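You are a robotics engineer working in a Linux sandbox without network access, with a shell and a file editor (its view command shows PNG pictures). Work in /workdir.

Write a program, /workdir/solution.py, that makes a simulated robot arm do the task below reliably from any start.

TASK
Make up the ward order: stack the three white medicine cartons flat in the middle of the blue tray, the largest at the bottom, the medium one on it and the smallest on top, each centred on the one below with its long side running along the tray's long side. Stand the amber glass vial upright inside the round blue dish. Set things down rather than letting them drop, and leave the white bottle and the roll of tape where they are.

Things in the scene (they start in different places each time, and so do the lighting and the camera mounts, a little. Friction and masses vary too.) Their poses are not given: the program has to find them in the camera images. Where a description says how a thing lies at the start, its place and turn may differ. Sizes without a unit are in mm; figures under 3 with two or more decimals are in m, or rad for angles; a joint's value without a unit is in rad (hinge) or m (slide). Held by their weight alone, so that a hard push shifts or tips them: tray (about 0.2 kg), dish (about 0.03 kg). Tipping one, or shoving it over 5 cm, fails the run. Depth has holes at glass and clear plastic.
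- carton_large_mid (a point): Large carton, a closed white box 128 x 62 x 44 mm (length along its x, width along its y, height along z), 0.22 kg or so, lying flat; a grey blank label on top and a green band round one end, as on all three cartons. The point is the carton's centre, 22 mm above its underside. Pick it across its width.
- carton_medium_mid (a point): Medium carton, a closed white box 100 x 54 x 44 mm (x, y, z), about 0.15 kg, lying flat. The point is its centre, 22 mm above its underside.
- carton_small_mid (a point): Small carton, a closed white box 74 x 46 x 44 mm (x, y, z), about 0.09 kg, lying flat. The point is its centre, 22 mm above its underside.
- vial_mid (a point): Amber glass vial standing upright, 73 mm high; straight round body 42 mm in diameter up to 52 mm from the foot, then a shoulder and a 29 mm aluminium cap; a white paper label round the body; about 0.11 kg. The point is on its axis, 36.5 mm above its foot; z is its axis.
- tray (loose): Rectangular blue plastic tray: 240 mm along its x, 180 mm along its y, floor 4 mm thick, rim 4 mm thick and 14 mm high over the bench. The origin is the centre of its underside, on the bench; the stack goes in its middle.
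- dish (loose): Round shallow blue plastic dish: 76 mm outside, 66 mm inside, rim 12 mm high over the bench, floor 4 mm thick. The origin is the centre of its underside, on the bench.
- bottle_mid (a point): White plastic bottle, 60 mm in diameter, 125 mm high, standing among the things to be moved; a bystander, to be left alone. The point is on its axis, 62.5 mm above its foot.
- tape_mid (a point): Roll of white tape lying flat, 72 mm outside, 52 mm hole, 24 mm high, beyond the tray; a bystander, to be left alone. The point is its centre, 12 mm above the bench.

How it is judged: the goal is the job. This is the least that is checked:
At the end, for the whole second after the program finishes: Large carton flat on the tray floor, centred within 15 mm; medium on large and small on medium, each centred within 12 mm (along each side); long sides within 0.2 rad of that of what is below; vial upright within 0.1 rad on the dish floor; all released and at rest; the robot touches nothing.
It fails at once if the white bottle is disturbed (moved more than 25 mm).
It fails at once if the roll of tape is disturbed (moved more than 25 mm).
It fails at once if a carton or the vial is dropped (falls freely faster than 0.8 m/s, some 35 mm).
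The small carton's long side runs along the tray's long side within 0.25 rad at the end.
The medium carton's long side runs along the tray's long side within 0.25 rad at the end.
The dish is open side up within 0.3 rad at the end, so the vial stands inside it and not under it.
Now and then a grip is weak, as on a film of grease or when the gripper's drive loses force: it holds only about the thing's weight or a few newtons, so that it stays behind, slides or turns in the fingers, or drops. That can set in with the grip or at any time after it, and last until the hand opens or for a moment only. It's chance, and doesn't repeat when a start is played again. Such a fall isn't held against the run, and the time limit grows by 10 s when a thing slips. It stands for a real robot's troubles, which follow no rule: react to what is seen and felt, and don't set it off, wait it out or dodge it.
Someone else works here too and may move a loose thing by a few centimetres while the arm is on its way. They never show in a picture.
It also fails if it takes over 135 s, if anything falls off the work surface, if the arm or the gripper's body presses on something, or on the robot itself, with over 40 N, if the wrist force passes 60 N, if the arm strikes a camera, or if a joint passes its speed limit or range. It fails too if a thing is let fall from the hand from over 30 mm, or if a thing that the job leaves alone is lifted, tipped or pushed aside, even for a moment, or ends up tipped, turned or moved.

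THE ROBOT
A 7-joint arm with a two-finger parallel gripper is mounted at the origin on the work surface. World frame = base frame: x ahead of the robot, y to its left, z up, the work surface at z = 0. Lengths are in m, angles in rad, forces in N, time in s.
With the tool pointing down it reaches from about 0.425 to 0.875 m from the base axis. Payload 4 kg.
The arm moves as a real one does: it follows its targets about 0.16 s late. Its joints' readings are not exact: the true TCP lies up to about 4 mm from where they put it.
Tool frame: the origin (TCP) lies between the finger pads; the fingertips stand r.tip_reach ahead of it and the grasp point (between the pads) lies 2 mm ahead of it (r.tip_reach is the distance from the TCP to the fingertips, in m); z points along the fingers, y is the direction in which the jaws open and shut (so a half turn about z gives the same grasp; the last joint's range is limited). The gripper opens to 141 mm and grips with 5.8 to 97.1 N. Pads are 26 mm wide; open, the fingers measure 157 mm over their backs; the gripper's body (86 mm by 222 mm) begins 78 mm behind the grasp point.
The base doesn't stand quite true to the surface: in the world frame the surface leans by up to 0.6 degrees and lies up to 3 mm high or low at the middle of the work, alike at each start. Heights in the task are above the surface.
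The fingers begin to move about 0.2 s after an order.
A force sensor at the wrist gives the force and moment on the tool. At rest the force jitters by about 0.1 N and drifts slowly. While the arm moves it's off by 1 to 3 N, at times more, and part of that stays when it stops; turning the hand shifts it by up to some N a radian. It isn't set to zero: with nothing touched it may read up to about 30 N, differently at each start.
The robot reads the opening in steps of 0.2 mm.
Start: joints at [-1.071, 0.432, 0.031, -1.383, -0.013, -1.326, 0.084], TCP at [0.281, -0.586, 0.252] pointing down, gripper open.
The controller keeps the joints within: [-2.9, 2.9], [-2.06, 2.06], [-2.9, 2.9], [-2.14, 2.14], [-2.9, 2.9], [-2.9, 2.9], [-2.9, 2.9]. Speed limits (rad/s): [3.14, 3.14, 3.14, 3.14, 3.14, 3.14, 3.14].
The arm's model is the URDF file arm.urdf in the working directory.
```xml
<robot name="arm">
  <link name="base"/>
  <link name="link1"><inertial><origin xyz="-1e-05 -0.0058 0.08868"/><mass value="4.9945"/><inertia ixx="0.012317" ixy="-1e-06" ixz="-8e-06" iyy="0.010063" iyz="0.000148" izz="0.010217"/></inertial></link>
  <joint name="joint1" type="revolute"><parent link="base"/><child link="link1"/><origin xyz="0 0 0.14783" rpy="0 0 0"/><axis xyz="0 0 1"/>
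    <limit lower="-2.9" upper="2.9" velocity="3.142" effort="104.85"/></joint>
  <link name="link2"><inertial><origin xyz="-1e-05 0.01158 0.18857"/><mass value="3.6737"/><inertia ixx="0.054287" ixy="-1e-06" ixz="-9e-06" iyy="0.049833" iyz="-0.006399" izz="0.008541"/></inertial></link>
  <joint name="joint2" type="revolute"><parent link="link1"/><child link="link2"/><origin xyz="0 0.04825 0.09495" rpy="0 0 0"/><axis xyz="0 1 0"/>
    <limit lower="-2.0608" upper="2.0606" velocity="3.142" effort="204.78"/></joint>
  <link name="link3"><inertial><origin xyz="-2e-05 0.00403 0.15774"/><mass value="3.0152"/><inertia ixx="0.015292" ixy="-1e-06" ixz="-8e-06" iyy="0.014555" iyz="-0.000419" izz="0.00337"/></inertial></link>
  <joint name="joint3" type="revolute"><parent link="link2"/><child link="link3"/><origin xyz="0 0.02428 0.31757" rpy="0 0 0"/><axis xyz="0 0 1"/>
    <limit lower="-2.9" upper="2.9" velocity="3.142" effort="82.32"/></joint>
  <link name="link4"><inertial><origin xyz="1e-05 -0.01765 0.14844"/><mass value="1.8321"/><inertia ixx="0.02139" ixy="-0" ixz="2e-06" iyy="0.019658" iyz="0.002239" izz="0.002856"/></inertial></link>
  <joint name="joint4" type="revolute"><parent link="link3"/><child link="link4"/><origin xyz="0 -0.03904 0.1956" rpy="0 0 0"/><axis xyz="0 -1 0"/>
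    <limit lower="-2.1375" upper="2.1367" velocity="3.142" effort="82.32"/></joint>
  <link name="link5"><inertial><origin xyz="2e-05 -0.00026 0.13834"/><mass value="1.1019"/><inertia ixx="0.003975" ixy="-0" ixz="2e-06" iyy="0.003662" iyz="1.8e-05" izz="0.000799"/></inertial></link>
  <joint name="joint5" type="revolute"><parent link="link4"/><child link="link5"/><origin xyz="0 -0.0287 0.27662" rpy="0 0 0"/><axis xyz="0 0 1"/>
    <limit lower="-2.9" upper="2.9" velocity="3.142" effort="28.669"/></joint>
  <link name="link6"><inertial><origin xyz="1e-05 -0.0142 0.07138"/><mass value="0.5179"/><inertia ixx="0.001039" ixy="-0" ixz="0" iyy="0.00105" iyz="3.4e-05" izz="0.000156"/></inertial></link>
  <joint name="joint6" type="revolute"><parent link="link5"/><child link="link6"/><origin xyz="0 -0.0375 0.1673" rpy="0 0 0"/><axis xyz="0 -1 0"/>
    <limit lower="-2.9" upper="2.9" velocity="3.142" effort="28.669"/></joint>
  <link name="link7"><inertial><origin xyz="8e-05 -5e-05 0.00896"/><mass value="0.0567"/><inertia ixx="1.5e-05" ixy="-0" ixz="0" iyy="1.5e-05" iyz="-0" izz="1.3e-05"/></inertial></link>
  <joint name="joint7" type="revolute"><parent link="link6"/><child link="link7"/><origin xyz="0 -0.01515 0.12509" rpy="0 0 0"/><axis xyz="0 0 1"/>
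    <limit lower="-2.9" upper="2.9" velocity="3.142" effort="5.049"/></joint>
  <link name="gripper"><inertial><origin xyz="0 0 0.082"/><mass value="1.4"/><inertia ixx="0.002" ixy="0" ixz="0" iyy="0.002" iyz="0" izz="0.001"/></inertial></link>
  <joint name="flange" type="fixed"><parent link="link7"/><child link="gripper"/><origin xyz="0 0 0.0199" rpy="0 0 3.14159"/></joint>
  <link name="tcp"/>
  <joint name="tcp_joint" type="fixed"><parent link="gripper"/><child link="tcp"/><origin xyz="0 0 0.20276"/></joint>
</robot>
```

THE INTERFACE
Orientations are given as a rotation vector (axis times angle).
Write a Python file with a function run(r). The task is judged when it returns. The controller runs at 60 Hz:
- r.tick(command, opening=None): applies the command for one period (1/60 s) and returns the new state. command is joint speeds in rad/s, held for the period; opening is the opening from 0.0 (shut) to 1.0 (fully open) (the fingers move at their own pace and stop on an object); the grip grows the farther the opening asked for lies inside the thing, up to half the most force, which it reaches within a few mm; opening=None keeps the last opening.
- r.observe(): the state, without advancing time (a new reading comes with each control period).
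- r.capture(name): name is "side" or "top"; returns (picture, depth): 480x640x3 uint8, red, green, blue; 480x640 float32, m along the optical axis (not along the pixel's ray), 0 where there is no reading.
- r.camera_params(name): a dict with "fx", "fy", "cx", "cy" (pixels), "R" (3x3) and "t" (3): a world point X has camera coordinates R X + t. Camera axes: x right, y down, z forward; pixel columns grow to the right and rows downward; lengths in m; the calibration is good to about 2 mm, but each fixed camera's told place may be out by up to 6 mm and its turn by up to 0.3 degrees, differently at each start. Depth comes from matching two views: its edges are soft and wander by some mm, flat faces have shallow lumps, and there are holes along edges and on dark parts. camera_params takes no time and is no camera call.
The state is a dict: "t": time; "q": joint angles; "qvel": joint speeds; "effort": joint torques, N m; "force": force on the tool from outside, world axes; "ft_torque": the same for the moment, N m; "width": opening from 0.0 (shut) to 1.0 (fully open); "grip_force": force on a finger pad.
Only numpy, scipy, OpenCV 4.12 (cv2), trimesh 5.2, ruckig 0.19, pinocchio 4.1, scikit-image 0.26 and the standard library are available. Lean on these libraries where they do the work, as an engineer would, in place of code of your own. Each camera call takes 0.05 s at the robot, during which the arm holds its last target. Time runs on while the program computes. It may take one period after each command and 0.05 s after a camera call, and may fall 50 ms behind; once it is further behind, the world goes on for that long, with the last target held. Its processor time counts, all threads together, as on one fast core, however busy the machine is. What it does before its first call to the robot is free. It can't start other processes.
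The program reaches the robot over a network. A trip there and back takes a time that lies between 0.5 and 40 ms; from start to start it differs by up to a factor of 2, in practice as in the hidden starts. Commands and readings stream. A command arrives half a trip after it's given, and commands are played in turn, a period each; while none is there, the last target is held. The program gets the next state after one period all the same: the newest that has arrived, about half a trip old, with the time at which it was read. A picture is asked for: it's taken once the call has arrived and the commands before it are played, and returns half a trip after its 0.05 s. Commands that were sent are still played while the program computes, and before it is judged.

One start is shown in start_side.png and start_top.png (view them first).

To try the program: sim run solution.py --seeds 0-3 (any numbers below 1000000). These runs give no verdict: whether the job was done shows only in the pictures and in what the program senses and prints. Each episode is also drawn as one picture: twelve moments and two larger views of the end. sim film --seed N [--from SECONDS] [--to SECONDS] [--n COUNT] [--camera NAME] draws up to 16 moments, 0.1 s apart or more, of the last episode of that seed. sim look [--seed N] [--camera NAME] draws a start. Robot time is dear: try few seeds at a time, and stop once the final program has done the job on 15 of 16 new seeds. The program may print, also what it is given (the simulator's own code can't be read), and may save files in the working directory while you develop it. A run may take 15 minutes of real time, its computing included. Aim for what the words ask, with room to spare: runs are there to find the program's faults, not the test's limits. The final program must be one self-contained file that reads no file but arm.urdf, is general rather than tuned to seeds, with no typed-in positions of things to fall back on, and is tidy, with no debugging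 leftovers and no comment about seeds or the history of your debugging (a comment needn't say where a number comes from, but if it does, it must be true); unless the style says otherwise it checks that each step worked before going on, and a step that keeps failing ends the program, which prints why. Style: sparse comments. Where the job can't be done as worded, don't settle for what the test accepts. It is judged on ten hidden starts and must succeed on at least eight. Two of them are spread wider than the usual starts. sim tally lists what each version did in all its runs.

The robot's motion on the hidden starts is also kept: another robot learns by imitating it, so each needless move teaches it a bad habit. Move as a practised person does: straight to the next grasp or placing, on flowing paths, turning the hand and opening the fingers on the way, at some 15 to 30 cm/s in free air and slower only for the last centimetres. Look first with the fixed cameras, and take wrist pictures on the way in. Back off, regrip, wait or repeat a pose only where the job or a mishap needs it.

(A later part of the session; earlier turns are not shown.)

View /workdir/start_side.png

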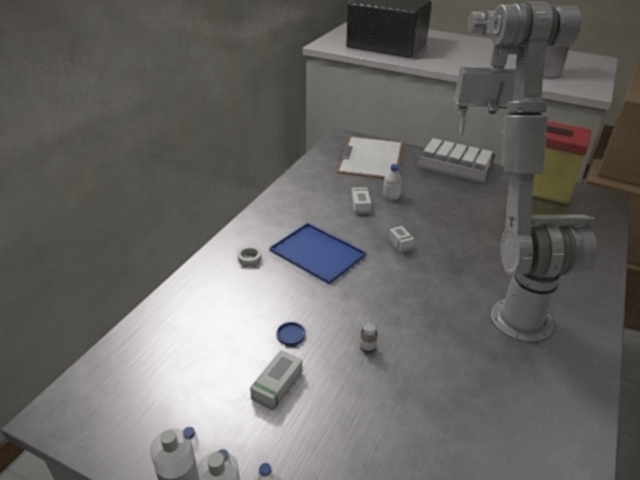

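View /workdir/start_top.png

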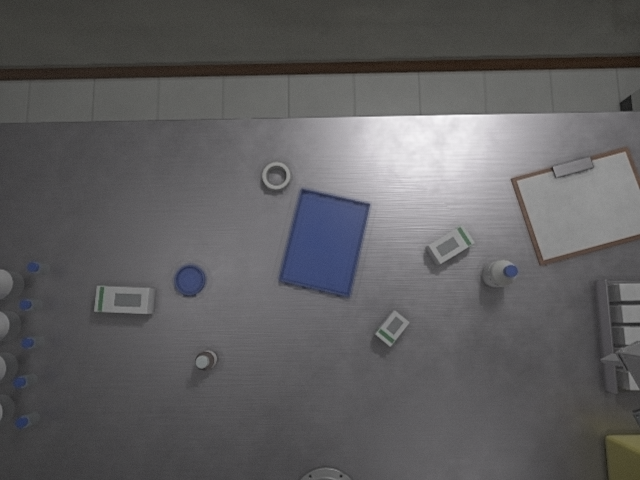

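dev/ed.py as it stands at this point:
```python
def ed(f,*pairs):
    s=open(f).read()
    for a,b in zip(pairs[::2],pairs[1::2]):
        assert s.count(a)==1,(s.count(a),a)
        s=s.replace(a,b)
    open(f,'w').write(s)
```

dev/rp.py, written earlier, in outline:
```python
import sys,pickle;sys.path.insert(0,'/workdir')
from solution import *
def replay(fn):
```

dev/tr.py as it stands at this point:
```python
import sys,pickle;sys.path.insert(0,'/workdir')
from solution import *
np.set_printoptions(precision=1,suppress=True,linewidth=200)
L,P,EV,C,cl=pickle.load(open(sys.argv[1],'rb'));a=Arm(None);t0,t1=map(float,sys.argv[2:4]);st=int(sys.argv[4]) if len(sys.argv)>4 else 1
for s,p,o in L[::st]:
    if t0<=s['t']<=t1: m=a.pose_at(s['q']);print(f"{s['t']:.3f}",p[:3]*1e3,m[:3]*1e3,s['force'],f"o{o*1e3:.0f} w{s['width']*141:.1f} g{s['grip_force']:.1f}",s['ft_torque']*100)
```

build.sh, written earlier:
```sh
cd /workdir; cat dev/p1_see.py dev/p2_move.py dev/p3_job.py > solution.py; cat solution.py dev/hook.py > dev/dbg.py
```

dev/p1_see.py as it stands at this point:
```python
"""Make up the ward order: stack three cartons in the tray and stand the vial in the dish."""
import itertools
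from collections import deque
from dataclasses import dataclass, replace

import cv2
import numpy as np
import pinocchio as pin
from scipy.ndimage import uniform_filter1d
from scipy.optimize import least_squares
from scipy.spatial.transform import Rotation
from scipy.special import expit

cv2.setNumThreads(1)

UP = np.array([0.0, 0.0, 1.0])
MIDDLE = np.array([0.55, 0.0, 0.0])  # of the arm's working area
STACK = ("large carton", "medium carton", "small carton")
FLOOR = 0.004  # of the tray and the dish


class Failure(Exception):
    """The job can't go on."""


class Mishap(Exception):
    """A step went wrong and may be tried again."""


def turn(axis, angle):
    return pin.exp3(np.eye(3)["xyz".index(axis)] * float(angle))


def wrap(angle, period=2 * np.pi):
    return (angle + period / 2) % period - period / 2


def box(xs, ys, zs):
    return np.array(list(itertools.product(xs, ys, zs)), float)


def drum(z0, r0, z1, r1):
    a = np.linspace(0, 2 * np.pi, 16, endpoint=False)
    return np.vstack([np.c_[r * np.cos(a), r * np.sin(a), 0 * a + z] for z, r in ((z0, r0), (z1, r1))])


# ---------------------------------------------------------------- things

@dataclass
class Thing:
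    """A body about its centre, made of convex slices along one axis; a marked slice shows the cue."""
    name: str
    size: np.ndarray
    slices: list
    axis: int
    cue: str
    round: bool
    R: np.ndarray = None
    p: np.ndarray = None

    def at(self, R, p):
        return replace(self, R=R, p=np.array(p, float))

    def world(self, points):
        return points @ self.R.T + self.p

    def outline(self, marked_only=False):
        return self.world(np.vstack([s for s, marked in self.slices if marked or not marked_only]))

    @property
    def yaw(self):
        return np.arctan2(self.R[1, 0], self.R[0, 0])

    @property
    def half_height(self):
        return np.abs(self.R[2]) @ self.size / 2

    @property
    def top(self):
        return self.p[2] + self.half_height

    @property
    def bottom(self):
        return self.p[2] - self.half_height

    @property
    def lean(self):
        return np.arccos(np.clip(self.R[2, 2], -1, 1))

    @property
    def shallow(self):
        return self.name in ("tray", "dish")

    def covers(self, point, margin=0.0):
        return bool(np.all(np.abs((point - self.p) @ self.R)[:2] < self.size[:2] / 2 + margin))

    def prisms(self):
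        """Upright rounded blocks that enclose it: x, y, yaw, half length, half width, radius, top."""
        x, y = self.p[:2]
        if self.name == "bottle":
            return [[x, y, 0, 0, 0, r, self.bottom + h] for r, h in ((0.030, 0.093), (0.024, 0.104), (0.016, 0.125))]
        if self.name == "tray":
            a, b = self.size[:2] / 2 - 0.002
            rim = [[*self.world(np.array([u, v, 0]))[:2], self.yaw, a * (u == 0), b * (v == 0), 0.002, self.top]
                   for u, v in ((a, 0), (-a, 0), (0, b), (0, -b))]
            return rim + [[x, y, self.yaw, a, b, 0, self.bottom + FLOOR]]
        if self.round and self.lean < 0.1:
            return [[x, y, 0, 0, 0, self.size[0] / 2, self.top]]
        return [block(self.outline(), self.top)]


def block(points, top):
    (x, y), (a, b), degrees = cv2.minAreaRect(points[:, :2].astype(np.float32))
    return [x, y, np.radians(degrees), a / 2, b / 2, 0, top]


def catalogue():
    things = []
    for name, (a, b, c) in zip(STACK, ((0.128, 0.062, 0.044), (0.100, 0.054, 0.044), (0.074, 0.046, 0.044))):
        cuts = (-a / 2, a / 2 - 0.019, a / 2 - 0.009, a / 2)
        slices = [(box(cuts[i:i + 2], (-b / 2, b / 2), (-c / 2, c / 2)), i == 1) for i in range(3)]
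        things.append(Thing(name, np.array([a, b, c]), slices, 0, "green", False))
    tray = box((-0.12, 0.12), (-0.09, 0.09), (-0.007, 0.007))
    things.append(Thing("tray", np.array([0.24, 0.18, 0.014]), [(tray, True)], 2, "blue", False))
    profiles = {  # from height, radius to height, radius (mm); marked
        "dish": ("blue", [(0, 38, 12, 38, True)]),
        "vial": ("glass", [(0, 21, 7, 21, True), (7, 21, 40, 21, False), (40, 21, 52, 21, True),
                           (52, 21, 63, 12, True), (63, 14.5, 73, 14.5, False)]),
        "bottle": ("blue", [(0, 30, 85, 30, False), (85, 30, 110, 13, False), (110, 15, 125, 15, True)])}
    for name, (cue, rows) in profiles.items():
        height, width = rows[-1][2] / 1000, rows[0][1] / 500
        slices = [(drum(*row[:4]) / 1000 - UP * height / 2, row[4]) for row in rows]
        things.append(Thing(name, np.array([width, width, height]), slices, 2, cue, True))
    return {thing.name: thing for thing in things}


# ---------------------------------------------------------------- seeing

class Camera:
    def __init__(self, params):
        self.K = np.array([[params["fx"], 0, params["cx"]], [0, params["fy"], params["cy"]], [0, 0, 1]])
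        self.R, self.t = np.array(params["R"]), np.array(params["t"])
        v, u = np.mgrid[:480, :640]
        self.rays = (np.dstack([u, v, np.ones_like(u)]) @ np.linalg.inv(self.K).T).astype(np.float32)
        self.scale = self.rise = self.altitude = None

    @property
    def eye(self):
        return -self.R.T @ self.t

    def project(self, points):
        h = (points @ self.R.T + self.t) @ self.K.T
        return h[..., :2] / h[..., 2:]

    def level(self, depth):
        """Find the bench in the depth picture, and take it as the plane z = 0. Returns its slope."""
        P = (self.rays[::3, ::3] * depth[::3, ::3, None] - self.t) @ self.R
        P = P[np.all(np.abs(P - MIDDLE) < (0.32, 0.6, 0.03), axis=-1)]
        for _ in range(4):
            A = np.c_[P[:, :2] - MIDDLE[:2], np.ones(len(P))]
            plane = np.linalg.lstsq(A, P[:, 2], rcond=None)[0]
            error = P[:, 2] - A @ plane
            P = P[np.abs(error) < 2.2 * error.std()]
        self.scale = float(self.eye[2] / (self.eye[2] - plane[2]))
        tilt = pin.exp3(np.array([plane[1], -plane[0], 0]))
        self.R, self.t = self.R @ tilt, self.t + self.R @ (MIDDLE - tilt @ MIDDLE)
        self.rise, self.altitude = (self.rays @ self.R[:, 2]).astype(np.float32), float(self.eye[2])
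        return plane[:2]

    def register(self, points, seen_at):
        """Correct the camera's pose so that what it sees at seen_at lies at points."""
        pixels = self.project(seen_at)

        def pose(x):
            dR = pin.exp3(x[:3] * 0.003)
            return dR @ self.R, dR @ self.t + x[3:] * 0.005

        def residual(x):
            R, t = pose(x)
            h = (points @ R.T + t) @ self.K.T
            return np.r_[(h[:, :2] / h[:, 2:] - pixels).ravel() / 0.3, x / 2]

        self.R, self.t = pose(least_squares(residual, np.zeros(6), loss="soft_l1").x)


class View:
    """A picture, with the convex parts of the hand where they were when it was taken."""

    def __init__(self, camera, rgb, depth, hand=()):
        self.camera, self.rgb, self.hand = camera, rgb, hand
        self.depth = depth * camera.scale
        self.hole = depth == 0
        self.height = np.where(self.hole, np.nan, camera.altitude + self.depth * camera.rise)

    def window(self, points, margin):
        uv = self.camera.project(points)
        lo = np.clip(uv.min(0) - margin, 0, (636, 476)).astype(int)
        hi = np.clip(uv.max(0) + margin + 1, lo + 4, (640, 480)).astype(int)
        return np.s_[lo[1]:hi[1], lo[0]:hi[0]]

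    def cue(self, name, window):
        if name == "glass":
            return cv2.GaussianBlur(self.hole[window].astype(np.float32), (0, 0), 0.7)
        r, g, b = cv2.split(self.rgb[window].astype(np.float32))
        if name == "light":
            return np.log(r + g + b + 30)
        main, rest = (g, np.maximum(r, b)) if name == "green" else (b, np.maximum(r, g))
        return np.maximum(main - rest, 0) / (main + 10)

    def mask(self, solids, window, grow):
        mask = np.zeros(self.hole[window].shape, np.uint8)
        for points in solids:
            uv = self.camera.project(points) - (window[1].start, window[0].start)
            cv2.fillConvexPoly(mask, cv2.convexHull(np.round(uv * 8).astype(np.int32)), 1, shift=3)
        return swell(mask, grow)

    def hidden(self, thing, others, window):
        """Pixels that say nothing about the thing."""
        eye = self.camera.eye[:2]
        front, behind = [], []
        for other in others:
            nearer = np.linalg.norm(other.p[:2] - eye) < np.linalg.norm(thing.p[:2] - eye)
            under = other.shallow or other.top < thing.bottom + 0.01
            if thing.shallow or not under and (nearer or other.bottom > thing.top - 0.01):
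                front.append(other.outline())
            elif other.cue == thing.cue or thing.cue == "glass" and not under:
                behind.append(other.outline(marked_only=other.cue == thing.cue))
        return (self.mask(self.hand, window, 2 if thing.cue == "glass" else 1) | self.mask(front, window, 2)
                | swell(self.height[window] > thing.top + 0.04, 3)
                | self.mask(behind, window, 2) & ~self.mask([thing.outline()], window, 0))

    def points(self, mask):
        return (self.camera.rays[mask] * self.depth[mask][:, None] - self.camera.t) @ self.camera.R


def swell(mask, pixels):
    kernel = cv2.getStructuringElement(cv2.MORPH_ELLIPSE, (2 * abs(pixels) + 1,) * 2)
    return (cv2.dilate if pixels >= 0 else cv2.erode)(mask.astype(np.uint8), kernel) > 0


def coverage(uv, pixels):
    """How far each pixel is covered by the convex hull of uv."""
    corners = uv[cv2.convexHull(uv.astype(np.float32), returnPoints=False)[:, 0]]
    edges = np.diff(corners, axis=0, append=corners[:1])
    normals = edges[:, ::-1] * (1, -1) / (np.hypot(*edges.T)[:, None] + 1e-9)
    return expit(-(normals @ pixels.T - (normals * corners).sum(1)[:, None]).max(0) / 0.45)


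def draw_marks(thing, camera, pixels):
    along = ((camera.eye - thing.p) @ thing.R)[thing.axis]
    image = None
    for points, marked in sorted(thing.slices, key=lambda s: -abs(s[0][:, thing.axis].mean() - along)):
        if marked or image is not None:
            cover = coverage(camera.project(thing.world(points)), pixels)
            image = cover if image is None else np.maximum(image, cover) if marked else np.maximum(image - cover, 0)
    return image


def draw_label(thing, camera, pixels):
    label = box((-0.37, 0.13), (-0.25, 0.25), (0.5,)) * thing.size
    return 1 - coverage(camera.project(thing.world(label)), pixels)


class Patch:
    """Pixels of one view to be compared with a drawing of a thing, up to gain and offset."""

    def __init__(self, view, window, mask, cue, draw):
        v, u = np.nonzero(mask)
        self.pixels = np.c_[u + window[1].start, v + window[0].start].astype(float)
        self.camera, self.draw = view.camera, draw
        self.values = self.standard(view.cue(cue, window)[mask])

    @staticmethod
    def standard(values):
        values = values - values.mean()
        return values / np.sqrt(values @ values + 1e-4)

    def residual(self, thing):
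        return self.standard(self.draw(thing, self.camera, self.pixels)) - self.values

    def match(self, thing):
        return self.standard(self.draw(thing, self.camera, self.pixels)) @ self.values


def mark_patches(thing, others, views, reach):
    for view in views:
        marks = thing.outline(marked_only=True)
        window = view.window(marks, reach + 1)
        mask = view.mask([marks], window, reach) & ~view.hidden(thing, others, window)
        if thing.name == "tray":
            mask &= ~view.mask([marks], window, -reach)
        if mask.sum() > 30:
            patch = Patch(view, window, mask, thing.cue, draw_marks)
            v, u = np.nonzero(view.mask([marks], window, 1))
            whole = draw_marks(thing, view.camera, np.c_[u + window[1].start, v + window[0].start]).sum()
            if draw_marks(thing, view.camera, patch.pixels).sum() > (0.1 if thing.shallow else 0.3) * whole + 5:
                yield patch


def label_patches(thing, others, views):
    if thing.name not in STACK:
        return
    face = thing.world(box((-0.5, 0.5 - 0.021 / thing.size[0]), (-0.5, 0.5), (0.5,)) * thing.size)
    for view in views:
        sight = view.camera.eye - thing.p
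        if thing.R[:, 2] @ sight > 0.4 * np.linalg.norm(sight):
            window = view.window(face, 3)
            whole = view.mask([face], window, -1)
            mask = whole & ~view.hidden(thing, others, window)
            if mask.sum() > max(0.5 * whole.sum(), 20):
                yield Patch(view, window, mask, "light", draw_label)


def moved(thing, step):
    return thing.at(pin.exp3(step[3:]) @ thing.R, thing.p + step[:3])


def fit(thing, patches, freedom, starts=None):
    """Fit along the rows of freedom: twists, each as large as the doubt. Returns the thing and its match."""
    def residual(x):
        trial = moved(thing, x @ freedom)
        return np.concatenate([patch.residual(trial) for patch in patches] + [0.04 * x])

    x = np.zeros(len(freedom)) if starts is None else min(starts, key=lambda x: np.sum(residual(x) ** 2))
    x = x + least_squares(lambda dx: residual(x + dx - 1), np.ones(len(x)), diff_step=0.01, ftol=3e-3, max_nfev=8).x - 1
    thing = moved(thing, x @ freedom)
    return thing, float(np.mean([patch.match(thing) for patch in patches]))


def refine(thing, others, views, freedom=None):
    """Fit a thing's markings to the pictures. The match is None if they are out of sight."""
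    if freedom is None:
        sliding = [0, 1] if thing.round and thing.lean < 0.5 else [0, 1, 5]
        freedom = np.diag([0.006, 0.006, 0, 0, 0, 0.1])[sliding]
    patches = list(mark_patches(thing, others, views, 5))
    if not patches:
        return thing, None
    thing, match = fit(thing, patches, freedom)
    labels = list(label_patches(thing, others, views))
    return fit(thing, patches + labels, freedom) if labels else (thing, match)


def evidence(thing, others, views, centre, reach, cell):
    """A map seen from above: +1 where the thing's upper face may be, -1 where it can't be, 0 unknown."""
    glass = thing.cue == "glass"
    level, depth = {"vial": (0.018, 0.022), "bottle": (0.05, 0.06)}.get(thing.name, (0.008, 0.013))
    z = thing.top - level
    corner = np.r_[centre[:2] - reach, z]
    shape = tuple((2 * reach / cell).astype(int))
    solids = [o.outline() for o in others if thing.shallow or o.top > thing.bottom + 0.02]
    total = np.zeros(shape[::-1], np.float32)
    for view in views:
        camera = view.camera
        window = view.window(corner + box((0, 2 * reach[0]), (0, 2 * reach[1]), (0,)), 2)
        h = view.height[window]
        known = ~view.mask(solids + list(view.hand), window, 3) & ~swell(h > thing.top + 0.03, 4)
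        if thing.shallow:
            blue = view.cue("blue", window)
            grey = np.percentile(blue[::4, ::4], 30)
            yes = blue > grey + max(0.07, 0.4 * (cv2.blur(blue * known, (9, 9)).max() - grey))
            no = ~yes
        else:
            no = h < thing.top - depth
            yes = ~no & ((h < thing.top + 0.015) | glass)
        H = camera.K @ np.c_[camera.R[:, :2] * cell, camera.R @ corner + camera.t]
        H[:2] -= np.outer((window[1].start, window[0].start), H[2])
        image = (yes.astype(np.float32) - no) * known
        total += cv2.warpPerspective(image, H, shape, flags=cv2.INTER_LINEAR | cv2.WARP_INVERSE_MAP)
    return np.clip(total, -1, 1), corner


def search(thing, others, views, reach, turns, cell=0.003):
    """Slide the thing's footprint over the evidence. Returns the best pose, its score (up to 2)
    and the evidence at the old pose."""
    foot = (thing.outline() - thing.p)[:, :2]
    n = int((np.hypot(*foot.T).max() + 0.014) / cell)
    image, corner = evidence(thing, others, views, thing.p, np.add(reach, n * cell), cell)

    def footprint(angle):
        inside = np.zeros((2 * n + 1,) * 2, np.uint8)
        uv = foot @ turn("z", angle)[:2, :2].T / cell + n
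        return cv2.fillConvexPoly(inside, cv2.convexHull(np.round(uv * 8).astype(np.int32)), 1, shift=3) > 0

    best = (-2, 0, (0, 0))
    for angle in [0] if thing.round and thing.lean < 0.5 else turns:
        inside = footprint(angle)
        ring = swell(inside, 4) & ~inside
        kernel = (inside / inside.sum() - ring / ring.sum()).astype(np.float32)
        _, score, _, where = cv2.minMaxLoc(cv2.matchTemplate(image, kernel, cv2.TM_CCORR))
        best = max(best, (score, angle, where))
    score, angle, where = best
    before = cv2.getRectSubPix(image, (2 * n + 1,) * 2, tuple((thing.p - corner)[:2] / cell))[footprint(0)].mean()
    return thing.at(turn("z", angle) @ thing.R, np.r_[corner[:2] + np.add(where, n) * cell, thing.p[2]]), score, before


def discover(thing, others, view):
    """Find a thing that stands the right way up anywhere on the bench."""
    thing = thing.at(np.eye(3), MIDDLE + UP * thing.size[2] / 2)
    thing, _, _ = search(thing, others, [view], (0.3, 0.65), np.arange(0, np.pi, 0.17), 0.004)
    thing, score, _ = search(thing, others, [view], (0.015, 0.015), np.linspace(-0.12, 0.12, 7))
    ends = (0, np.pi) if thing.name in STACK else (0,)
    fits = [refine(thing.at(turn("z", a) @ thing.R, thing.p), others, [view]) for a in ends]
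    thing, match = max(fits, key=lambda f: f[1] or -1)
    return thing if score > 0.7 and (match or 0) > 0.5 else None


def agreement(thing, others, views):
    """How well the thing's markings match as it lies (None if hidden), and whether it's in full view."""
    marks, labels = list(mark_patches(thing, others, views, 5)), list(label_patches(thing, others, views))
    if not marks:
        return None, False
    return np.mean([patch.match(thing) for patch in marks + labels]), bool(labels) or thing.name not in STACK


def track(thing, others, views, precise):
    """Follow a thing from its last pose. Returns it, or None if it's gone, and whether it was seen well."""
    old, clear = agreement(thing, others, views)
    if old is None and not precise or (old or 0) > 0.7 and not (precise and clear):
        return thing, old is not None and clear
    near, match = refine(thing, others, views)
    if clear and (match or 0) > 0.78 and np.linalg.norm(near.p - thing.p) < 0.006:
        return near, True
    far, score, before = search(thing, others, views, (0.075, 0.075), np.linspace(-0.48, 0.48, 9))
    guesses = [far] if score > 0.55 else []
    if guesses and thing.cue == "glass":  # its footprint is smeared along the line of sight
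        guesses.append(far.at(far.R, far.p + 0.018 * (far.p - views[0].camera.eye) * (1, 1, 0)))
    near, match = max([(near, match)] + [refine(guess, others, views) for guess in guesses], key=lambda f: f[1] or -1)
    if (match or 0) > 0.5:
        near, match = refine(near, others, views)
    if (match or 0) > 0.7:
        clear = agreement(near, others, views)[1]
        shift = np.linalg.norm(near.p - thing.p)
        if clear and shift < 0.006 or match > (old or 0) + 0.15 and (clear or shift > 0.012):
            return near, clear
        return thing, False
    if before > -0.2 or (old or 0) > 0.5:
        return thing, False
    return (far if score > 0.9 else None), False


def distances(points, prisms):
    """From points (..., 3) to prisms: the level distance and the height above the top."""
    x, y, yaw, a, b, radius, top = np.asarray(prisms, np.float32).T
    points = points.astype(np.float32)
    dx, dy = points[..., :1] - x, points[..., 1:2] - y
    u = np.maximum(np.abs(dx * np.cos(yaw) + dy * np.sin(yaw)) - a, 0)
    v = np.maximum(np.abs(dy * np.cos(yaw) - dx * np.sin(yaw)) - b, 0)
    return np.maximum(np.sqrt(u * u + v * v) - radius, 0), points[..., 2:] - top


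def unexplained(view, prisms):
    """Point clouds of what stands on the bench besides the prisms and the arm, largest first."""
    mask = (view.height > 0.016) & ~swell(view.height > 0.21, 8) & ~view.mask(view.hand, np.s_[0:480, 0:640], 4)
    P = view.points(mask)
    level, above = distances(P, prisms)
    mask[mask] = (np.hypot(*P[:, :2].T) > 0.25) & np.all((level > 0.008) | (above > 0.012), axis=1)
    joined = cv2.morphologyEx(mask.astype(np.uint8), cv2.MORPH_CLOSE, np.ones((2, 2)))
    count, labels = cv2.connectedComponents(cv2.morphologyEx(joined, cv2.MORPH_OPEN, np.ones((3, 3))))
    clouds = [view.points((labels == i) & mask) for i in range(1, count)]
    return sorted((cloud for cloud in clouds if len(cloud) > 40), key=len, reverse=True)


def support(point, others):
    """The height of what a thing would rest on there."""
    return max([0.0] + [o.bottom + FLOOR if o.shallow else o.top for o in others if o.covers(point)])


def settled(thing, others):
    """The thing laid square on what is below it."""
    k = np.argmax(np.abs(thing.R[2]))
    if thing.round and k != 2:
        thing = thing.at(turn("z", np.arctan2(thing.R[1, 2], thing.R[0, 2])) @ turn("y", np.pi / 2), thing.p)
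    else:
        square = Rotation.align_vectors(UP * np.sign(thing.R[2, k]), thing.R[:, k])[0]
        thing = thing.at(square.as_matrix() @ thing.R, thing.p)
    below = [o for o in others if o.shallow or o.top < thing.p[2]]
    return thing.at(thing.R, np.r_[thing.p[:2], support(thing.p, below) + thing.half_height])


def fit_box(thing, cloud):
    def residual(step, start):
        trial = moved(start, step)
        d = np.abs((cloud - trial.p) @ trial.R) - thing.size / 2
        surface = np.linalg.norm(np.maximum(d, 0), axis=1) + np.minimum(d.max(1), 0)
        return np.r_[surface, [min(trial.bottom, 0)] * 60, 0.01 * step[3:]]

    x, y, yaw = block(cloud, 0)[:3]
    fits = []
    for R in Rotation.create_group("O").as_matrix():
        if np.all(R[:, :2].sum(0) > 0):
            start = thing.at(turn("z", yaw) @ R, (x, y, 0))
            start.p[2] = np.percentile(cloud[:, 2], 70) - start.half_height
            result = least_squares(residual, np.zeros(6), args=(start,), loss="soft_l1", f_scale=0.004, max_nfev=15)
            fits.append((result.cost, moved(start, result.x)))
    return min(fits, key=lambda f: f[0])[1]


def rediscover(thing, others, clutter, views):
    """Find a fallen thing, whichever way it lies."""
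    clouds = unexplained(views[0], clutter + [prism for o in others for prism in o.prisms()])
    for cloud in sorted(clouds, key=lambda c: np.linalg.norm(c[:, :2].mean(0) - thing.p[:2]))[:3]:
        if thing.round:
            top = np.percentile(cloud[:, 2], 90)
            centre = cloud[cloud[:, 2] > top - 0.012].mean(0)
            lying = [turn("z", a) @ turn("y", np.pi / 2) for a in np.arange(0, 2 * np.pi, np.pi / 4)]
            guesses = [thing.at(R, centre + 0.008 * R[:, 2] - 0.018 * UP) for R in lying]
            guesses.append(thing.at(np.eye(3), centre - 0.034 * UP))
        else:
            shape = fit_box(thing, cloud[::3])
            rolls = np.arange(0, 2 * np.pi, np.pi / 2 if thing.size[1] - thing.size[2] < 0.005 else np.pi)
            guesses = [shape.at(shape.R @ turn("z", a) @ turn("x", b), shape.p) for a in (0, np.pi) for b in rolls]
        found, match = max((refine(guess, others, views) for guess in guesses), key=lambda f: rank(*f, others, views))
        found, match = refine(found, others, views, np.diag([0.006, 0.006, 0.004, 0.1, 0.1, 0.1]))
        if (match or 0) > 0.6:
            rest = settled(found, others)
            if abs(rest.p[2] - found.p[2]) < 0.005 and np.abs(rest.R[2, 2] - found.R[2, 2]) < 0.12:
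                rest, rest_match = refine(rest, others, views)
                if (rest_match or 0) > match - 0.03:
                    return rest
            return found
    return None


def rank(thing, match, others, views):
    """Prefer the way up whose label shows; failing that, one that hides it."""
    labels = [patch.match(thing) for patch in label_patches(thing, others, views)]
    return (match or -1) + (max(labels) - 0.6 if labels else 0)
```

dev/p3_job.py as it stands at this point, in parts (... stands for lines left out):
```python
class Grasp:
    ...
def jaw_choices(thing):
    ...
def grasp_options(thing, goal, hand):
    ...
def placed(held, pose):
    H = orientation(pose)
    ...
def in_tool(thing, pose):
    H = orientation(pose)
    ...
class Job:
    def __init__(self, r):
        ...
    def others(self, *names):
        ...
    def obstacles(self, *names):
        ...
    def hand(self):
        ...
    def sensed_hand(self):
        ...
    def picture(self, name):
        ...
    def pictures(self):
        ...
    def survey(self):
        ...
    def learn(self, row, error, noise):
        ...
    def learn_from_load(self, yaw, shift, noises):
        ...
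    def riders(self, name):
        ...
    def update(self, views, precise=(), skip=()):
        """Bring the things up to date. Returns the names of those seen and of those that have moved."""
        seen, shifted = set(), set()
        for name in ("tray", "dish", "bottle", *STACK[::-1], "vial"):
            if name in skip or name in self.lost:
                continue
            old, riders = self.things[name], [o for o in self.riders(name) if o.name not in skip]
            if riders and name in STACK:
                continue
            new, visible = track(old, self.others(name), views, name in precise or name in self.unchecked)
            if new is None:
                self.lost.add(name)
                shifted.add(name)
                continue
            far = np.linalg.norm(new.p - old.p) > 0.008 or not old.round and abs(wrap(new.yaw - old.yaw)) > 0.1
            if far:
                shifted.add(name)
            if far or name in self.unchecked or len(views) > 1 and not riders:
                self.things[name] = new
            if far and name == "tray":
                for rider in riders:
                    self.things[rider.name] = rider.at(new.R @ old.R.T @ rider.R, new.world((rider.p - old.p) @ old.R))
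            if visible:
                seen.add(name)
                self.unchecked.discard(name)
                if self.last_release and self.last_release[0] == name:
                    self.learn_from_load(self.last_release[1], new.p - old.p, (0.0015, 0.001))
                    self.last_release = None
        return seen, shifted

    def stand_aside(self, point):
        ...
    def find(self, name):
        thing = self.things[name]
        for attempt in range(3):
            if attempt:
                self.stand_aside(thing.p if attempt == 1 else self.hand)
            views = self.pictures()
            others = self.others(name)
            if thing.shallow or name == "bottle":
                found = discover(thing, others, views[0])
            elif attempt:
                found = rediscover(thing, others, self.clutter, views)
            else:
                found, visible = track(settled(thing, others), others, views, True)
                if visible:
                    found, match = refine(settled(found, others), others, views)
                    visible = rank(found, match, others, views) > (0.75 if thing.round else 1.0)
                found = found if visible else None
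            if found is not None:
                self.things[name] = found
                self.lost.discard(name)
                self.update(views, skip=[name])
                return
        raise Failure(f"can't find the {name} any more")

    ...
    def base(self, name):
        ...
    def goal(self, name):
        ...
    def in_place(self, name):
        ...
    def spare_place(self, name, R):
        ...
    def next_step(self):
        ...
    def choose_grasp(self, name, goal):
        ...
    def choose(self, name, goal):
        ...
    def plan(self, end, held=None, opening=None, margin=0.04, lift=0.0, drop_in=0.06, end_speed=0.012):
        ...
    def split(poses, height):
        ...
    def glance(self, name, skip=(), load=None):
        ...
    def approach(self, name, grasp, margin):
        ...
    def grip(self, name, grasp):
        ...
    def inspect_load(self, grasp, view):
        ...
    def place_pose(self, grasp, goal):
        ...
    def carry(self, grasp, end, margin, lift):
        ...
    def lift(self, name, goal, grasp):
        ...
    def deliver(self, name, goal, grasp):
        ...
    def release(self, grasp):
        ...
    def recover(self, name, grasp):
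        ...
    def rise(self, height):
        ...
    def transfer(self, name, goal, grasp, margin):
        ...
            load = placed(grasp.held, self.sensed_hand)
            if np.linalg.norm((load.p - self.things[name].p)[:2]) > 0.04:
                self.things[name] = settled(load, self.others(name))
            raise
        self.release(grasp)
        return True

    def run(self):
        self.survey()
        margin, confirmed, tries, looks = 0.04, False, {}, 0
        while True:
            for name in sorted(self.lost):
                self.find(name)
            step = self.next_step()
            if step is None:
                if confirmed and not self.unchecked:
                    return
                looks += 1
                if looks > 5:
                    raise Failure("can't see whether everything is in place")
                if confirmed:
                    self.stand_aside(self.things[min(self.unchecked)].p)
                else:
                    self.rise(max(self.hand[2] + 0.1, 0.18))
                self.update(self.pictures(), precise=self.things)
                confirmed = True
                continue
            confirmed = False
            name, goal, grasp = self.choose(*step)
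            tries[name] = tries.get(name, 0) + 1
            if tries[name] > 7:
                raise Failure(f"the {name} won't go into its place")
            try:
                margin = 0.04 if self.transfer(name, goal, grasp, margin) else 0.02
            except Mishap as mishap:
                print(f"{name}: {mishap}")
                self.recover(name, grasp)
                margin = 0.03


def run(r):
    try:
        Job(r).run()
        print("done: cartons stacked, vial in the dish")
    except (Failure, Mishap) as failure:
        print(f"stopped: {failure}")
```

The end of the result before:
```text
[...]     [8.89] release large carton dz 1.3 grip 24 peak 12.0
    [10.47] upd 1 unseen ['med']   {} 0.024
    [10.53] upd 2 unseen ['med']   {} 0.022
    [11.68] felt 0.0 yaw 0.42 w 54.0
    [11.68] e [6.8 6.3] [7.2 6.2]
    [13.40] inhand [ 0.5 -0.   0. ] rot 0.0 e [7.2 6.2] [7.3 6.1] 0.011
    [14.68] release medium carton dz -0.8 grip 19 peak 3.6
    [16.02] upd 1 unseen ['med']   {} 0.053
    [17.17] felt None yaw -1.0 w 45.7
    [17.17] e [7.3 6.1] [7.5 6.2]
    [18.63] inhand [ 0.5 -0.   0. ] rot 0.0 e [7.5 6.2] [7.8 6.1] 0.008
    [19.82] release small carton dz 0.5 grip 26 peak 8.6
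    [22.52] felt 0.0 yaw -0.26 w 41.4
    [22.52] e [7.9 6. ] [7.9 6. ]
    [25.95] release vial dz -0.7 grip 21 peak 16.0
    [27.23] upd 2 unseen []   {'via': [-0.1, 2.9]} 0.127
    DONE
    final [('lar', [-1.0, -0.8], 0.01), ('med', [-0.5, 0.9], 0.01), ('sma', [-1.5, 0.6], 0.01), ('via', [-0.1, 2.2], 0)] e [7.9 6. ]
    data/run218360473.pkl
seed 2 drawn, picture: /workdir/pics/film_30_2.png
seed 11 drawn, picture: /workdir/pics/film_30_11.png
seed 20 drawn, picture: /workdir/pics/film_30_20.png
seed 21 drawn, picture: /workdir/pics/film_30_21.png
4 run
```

```bash
cd /workdir/dev; python3 - <<'E'
from ed import ed
ed('p1_see.py',
'''Returns it, or None if it's gone, and whether it was seen well."""
    old, clear = agreement(thing, others, views)
    if old is None and not precise or (old or 0) > 0.7 and not (precise and clear):
        return thing, old is not None and clear
    near, match = refine(thing, others, views)
    if clear and (match or 0) > 0.78 and np.linalg.norm(near.p - thing.p) < 0.006:
        return near, True
''','''Returns it, or None if it's gone, and how well it was seen."""
    old, sight = agreement(thing, others, views)
    if not precise and (old is None or old > 0.7):
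        return thing, sight
    near, match = refine(thing, others, views)
    if (match or 0) > 0.78 and np.linalg.norm(near.p - thing.p) < 0.006:
        return (near if sight == CLEAR else thing), sight
''',
'''        clear = agreement(near, others, views)[1]
        shift = np.linalg.norm(near.p - thing.p)
        if clear and shift < 0.006 or match > (old or 0) + 0.15 and (clear or shift > 0.012):
            return near, clear
        return thing, False
    if before > -0.2 or (old or 0) > 0.5:
        return thing, False
    return (far if score > 0.9 else None), False
''','''        sight, shift = agreement(near, others, views)[1], np.linalg.norm(near.p - thing.p)
        better = match > (old or 0) + 0.15
        if sight == CLEAR and (better or shift < 0.006) or better and shift > 0.012:
            return near, sight
        return thing, GLIMPSED
    if before > -0.2 or (old or 0) > 0.5:
        return thing, HIDDEN
    return (far if score > 0.9 else None), HIDDEN
''',
'''(None if hidden), and whether it's in full view."""''','''(None if hidden), and how well it can be seen."""''',
'''        return None, False
    return np.mean([patch.match(thing) for patch in marks + labels]), bool(labels) or thing.name not in STACK
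''','''        return None, HIDDEN
    sight = CLEAR if labels or thing.name not in STACK else GLIMPSED
    return np.mean([patch.match(thing) for patch in marks + labels]), sight
''',
'max(0.5 * whole.sum(), 20)','max(0.4 * whole.sum(), 20)',
'FLOOR = 0.004  # of the tray and the dish\n','FLOOR = 0.004  # of the tray and the dish\nHIDDEN, GLIMPSED, CLEAR = range(3)\n')
ed('p3_job.py',
'new, visible = track(old','new, sight = track(old',
'''            if visible:
                seen.add(name)
                self.unchecked''','''            if sight != HIDDEN:
                seen.add(name)
            if sight == CLEAR:
                self.unchecked''',
'''                found, visible = track(settled(thing, others), others, views, True)
                if visible:
                    found, match = refine(settled(found, others), others, views)
                    visible = rank(found, match, others, views) > (0.75 if thing.round else 1.0)
                found = found if visible else None
''','''                found, sight = track(settled(thing, others), others, views, True)
                found, match = refine(settled(found, others), others, views) if sight == CLEAR else (None, None)
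                found = found if (match or 0) > 0.78 else None
''',
'''    def run(self):
        self.survey()
''','''    def work(self):
''','''        Job(r).run()
''','''        job = Job(r)
        job.survey()
        job.work()
''')
ed('hook.py',"j.run();","(j.survey(),j.work());")
E
cat > lay.py <<'E'

def upset(j,name,R,p=None):
    spot=j.spare_place(name,R)
    if p is not None: spot=spot.at(R,np.r_[p[:2],spot.p[2]+p[2]])
    while not j.transfer(name,lambda:spot,j.choose_grasp(name,spot),.04): pass
    j.rise(.16);print('UPSET',name,spot.p,spot.R[2])
    j.things[name]=j.things[name].at(np.eye(3),spot.p+[.02,.02,0]);j.lost.add(name);j.unchecked.clear();j.last_release=None
    j.find(name)
def PRE(j):
    j.survey();T=j.things
    CASE
    j.work()
E
sh build.sh; cd ..; rm data/run*
(cat dev/dbg.py; sed "s/CASE/upset(j,'vial',turn('z',1.2)@turn('y',np.pi\/2));upset(j,STACK[2],T[STACK[2]].R@turn('x',np.pi\/2))/" dev/lay.py) > dev/x.py;  sim run dev/x.py --seeds 5 | cut -c1-220 | grep -v '\] e \['
(cat dev/dbg.py; sed "s/CASE/upset(j,STACK[1],T[STACK[1]].R@turn('y',np.pi\/2));upset(j,STACK[0],T[STACK[0]].R@turn('x',np.pi\/2))/" dev/lay.py) > dev/x.py;  sim run dev/x.py --seeds 7 | cut -c1-220 | grep -v '\] e \['
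```

```text
seed 5: ran (54.18 s, 1.95 s of it while the program computed)
  peaks (forces smoothed over 0.04 s; joint_speed as a share of its limit): {'wrist_N': 33.57, 'joint_speed': 0.48}
  printed:
    side-top [0.9 6.6] 4
    [5.74] felt 2.2 yaw -1.05 w 41.4
    [9.95] release vial dz -2.2 grip 28 peak 6.4
    UPSET vial [0.48  0.42  0.021] [-1.  0.  0.]
    [14.02] ASIDE
    [14.45] found vial [0.4869 0.4253 0.021 ] lean 1.5707963267948966 [-1.  0.  0.]
    [17.47] felt -3.1 yaw -1.59 w 73.9
    [20.40] inhand [ -0.6   0.  -20.1] rot 0.62 e [-0.6 -3.8] [-0.6 -3.8] 0.076
    [21.68] inhand [4.7 0.  9.6] rot 0.45 e [-0.6 -3.8] [-0.6 -3.8] 0.112
    [22.74] inhand [-6.7 -0.   0.5] rot 0.0 e [-0.6 -3.8] [-0.7 -3.6] 0.019
    [23.54] release small carton dz 19.0 grip 25 peak 40.3
    UPSET small carton [ 0.42  -0.44   0.023] [0. 1. 0.]
    [24.77] found small carton [ 0.4208 -0.4216  0.022 ] lean 0.0 [0. 0. 1.]
    [27.29] felt -3.6 yaw -0.3 w 62.0
    [29.93] release large carton dz 0.3 grip 24 peak 10.5
    [31.40] upd 1 unseen ['lar']   {} 0.169
    [32.55] felt -3.2 yaw -0.79 w 53.8
    [32.62] upd 2 unseen []   {'lar': [1.2, 1.6]} 0.188
    [34.12] inhand [-1.1 -0.  -0. ] rot 0.0 e [-0.8  2. ] [-0.9  1.9] 0.012
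    [35.33] release medium carton dz 0.3 grip 26 peak 9.9
    [37.39] upd 1 unseen []   {'med': [0.3, -2.2]} 0.088
    [38.54] felt 0.0 yaw -0.03 w 45.7
    small carton: the grip is weak, setting it back
    [39.99] felt 0.0 yaw -0.03 w 45.7
    [43.64] release small carton dz -4.3 grip 16 peak 11.0
    [43.64] choose vial [ 0.4869  0.4253  0.027  -0.8855  0.7854] [ 0.5899  0.3008  0.0405 -0.9175 -0.7854] room 15.8 held [4.2 0.  4.2] 0.002
    [46.10] upd 1 unseen ['via']   {'sma': [1.1, -2.1]} 0.128
    [46.23] upd 2 unseen ['via']   {} 0.137
    [47.36] felt -2.3 yaw -0.89 w 41.2
    [47.36] upd 2 unseen []   {'dis': [-0.7, 1.9]} 0.022
    [51.38] release vial dz 1.1 grip 27 peak 4.6
    [52.61] upd 2 unseen []   {'via': [1.3, -2.1]} 0.110
    DONE
    data/run218513496.pkl
seed 5 drawn, picture: /workdir/pics/film_31_5.png
1 run
seed 7: stopped at 0.20 s: the program stopped with an error, or used up its computing time (0.2 s)
  peaks (forces smoothed over 0.04 s; joint_speed as a share of its limit): {'wrist_N': 0.01, 'joint_speed': 0.0}
  printed:
    Traceback (most recent call last):
      File "/workdir/dev/x.py", line 1418, in run
        PRE(j) if 'PRE' in globals() else (j.survey(),j.work());print('DONE')
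        ~~~^^^
      File "/workdir/dev/x.py", line 1436, in PRE
        upset(j,STACK[1],T[STACK[1]].R@turn('y',np.pi/2));upset(j,STACK[0],T[STACK[0]].R@turn('x',np.pi/2))
        ~~~~~^^^^^^^^^^^^^^^^^^^^^^^^^^^^^^^^^^^^^^^^^^^^
      File "/workdir/dev/x.py", line 1430, in upset
        while not j.transfer(name,lambda:spot,j.choose_grasp(name,spot),.04): pass
                  ~~~~~~~~~~^^^^^^^^^^^^^^^^^^^^^^^^^^^^^^^^^^^^^^^^^^^^^^^^
      File "/workdir/dev/x.py", line 1319, in transfer
        if not self.approach(name, grasp, margin):
               ~~~~~~~~~~~~~^^^^^^^^^^^^^^^^^^^^^
      File "/workdir/dev/x.py", line 1160, in approach
        arm.elbow = min(arm.elbow_for(grasp.pick), arm.elbow_for(grasp.place))
                                      ^^^^^^^^^^
    AttributeError: 'NoneType' object has no attribute 'pick'
    side-top [3.8 8. ] 5
    data/run218525436.pkl
1 run
```

```bash
cd /workdir/dev; python3 -c "
from rp import *
V,_=replay('../data/run218513496.pkl');ims=[]
for i,v in enumerate(V):
  if 16<v.t<25:
    ims.append(crop(v,v.hand_pose,V[i+1].W['small carton'],s=36,Z=5));print(v.t,v.name,v.hand_pose)
ims+=[ims[0]*0]*(10-len(ims))
cv2.imwrite('a.png',np.vstack([np.hstack(ims[k:k+5]) for k in(0,5)]))"; cd ..; python3 dev/tr.py data/run218513496.pkl 22.7 23.6 3 | cut -c1-100;python3 dev/tr.py data/run218513496.pkl 38.5 40.6 5 | cut -c1-100; python3 dev/tr.py data/run218513496.pkl 42.9 43.7 3 | cut -c1-100
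```

View /workdir/dev/a.png

```text
16.2833 side [ 0.4271 -0.4015  0.1023 -1.6078 -0.5138]
17.0833 top [ 0.4229 -0.4206  0.0312 -1.5949 -0.5245]
17.1333 side [ 0.4231 -0.4205  0.03   -1.5947 -0.5243]
20.3167 side [ 0.418  -0.4444  0.0803 -1.5909  0.9845]
21.5833 side [ 0.4238 -0.4326  0.0553 -1.5903  0.5158]
22.6583 side [ 0.4202 -0.4322  0.061  -1.599   0.0727]
24.6083 top [ 0.4188 -0.436   0.1573 -1.5958 -0.0179]
24.6583 side [ 0.4188 -0.4359  0.1583 -1.5957 -0.0176]
22.792 [ 420.7 -429.    52.4] [ 422.  -426.8   58.8] [ 2.1 -5.3 -1.7] o74 w74.1 g25.1 [-35.4  -9.1 -
22.842 [ 420.7 -429.9   47.1] [ 421.9 -427.5   57.8] [ 1.5 -6.5 -1.3] o74 w74.1 g25.1 [-43.8  -7.2 -
22.892 [ 420.7 -431.3   42.6] [ 421.6 -428.6   55.7] [ 1.5 -6.  -2.3] o74 w74.1 g25.1 [-43.9  -7.5 -
22.942 [ 420.7 -432.8   39. ] [ 421.4 -429.2   53.6] [ 1.1 -6.2 -1.9] o74 w74.1 g25.1 [-42.1  -4.  -
22.992 [ 420.7 -434.1   36. ] [ 421.4 -429.6   50.7] [ 1.8 -5.6 -1.7] o74 w74.1 g25.1 [-38.8  -5.7 -
23.042 [ 420.7 -435.1   33.5] [ 421.1 -430.2   46.8] [ 2.1 -5.6 -2.8] o74 w74.1 g25.1 [-32.9  -7.4 -
23.092 [ 420.7 -435.3   31.5] [ 420.5 -432.1   43.2] [ 2.1 -6.8 -2.9] o74 w74.1 g25.1 [-40.3  -4.  -
23.142 [ 420.5 -433.2   37.6] [ 420.5 -432.2   42.2] [-1.9  2.3 26.2] o74 w74.1 g25.4 [127.1  59.4 -
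23.192 [ 420.4 -432.2   41. ] [ 420.4 -432.4   42. ] [ 0.3  4.8 30.6] o74 w74.1 g24.8 [186.5  30.1 -
23.242 [ 420.4 -432.2   41. ] [ 420.4 -432.3   42. ] [-0.8  2.8 27.1] o74 w74.1 g25.0 [128.8  63.4 -
23.292 [ 420.4 -432.2   41. ] [ 420.4 -432.4   42.2] [ 0.5  0.2 18.7] o74 w74.1 g24.9 [ 89.5  20.5 -
23.342 [ 420.4 -432.2   41. ] [ 420.4 -432.3   42.2] [ 1.1 -1.5 15.2] o106 w74.1 g24.9 [ 46.4  12.2 
23.392 [ 420.4 -432.2   41. ] [ 420.4 -432.3   42.3] [ 1.5 -2.7 13.7] o106 w74.1 g24.9 [ 20.2   2.6 
23.442 [ 420.4 -432.2   41. ] [ 420.4 -432.3   42.3] [ 2.1 -3.2 12.8] o106 w74.1 g24.9 [ 12.1 -11.4 
23.492 [ 420.4 -432.2   41. ] [ 420.4 -432.3   42.3] [ 2.2 -3.4 12.6] o106 w74.1 g24.9 [  6.6 -17.8 
23.542 [ 420.4 -432.2   41. ] [ 420.2 -432.4   41.6] [ 1.  -6.2 -2.8] o106 w75.6 g0.0 [-43.4  -6.2 -
23.592 [ 420.4 -432.2   42.6] [ 419.6 -432.5   41.7] [ 0.3 -6.9 -1.5] o106 w80.8 g0.0 [-42.2  -3.4 -
38.575 [ 421.3 -422.6   28.9] [ 421.3 -422.4   29. ] [ 0.5 -7.2 -1.2] o38 w45.7 g48.5 [-50.6  -8.4  
38.658 [ 421.3 -422.5   32.8] [ 421.3 -422.4   29.1] [ 0.4 -7.  -0.9] o38 w45.7 g48.5 [-47.   -9.6  
38.742 [ 421.4 -422.2   35.2] [ 420.9 -422.1   29.2] [ 1.4 -8.2 -2.8] o38 w46.2 g11.4 [-60.8 -19.1  
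38.825 [ 421.2 -422.4   30. ] [ 418.7 -420.2   31.1] [-0.8 -6.1 -0.2] o38 w46.2 g9.5 [-31.7   5.1  1
38.908 [ 421.3 -422.5   28.8] [ 418.8 -420.9   31. ] [ 0.3 -7.  -1.1] o38 w46.2 g9.5 [-44.3  -6.1  1
38.992 [ 421.3 -422.6   28. ] [ 419.3 -421.6   30.9] [ 0.2 -6.9 -2. ] o78 w46.2 g9.5 [-46.1  -3.1  1
39.075 [ 421.3 -422.6   28. ] [ 420.  -422.    30.9] [ 0.4 -7.  -1.2] o78 w46.2 g9.5 [-44.   -1.9  1
39.158 [ 421.3 -422.6   28. ] [ 420.6 -422.4   30.8] [ 0.3 -7.1 -0.5] o78 w46.2 g9.5 [-42.8   0.5  1
39.242 [ 421.3 -422.6   28. ] [ 421.2 -422.8   30.6] [ 0.6 -7.  -0.8] o78 w52.9 g0.0 [-46.2  -8.5  1
39.325 [ 421.3 -422.6   28. ] [ 421.3 -423.1   30.2] [ 0.5 -7.2 -1.2] o78 w63.9 g0.0 [-46.4  -6.8  1
39.508 [ 421.3 -422.6   28. ] [ 421.2 -423.    29.5] [ 0.6 -7.1 -1.2] o38 w77.6 g0.0 [-46.1  -7.8  1
39.592 [ 421.3 -422.6   28. ] [ 421.2 -423.    29.3] [ 0.7 -6.9 -1. ] o38 w78.0 g0.0 [-46.5  -6.6  1
39.675 [ 421.3 -422.6   28. ] [ 421.1 -422.9   29.2] [ 0.5 -6.9 -1.2] o38 w78.0 g0.0 [-46.6  -6.7  1
39.758 [ 421.3 -422.6   28. ] [ 421.1 -422.9   29.2] [ 0.5 -7.  -1.1] o38 w73.3 g0.0 [-45.7  -6.5  1
39.842 [ 421.3 -422.6   28. ] [ 421.1 -422.9   29.1] [ 0.4 -6.9 -1.2] o38 w62.6 g0.0 [-46.5  -5.8  1
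39.925 [ 421.3 -422.6   28. ] [ 421.1 -423.    29.1] [ 0.5 -7.1 -1.1] o38 w50.9 g0.0 [-47.   -6.5  1
40.008 [ 421.3 -422.6   28.4] [ 421.1 -422.9   29.1] [ 0.3 -6.9 -0.8] o38 w45.7 g48.5 [-43.5  -5.3  
40.092 [ 421.3 -422.5   31.5] [ 421.1 -422.9   29.1] [ 0.5 -7.  -0.9] o38 w45.7 g48.5 [-43.3  -6.3  
40.175 [ 421.5 -422.    39.7] [ 421.1 -422.9   29.1] [ 0.9 -6.8 -1.3] o38 w45.7 g48.5 [-43.1 -13.3  
40.258 [ 422.4 -419.7   52.5] [ 419.2 -421.9   31.9] [ 0.4 -7.2 -3.7] o38 w45.7 g48.5 [-48.   -2.4  
40.342 [ 424.6 -413.7   68.4] [ 418.4 -420.    41.2] [-0.4 -7.9 -3.6] o38 w45.7 g48.5 [-50.   -1.2  
40.425 [ 428.3 -404.    82. ] [ 421.2 -417.8   55.5] [-0.  -8.9 -1.9] o45 w45.7 g48.5 [-60.4  -6.9  
40.508 [ 433.4 -390.4   92.6] [ 424.8 -411.3   70.8] [ 0.3 -7.8 -0.9] o45 w45.7 g48.5 [-54.4  -4.3  
40.592 [ 440.2 -372.1  100.5] [ 430.3 -401.8   84.5] [-0.3 -8.4 -0.9] o45 w45.7 g48.5 [-52.   -0.9  
42.925 [564.7 -40.3 119.7] [564.5 -42.  122.4] [ 0.9 -7.1 -2. ] o45 w45.9 g15.9 [-47.8  -6.9   9.9]
42.975 [564.7 -40.3 118.9] [564.5 -41.6 121.6] [ 0.3 -6.5 -2.3] o45 w45.9 g15.9 [-47.2  -8.2  11.1]
43.025 [564.7 -40.3 118.1] [564.5 -41.2 120.7] [ 1.  -6.9 -2.1] o45 w45.9 g15.9 [-46.5  -7.3  12.4]
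43.075 [564.7 -40.3 117.3] [564.5 -41.  119.8] [ 0.6 -6.6 -2. ] o45 w45.9 g15.9 [-46.2  -6.4  11.7]
43.125 [564.7 -40.3 116.5] [564.5 -40.9 119.2] [-0.1 -7.1  0.2] o45 w45.9 g15.9 [-51.9  -1.   11.3]
43.175 [564.7 -40.3 115.7] [564.7 -40.9 118.6] [ 0.2 -7.3 -0. ] o45 w45.9 g15.9 [-57.   -3.   10.5]
43.225 [564.7 -40.3 114.9] [564.7 -40.9 117.8] [ 0.4 -7.2  0.4] o45 w45.9 g15.9 [-57.4  -4.7  11. ]
43.275 [564.7 -40.3 114.1] [564.8 -40.9 117. ] [ 0.6 -7.5  0.3] o45 w45.9 g15.9 [-61.4  -3.9  10.3]
43.325 [564.7 -40.3 113.4] [564.8 -40.9 116.1] [ 0.7 -7.7  0.3] o45 w45.9 g15.9 [-63.8  -5.8   9.8]
43.375 [564.7 -40.3 112.6] [564.7 -40.9 115.2] [ 0.7 -7.4 -0. ] o45 w45.9 g15.9 [-65.7  -6.7   8.5]
43.425 [564.7 -40.9 115.1] [564.7 -40.9 115.1] [ 0.1 -7.3  7. ] o78 w45.9 g25.5 [-65.8  -2.2   6.5]
43.475 [564.7 -40.9 115.1] [564.7 -40.9 115.1] [ 0.4 -7.3  7.4] o78 w45.9 g25.8 [-74.   -3.6   5.1]
43.525 [564.7 -40.9 115.1] [564.7 -40.9 115.1] [ 0.5 -7.1  7.9] o78 w45.9 g25.8 [-70.8  -3.7   5.4]
43.575 [564.7 -40.9 115.1] [564.7 -40.9 115.1] [ 0.3 -7.1  8.3] o78 w45.9 g25.8 [-68.5  -1.7   5.3]
43.625 [564.7 -40.9 115.1] [564.8 -40.8 114.9] [ 0.7 -6.9  0.9] o78 w46.6 g0.0 [-42.9  -6.8  11.6]
43.675 [564.7 -40.9 116. ] [564.8 -40.4 114.2] [ 1.3 -7.  -2.8] o78 w50.7 g0.0 [-44.2  -9.5  11.1]
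```

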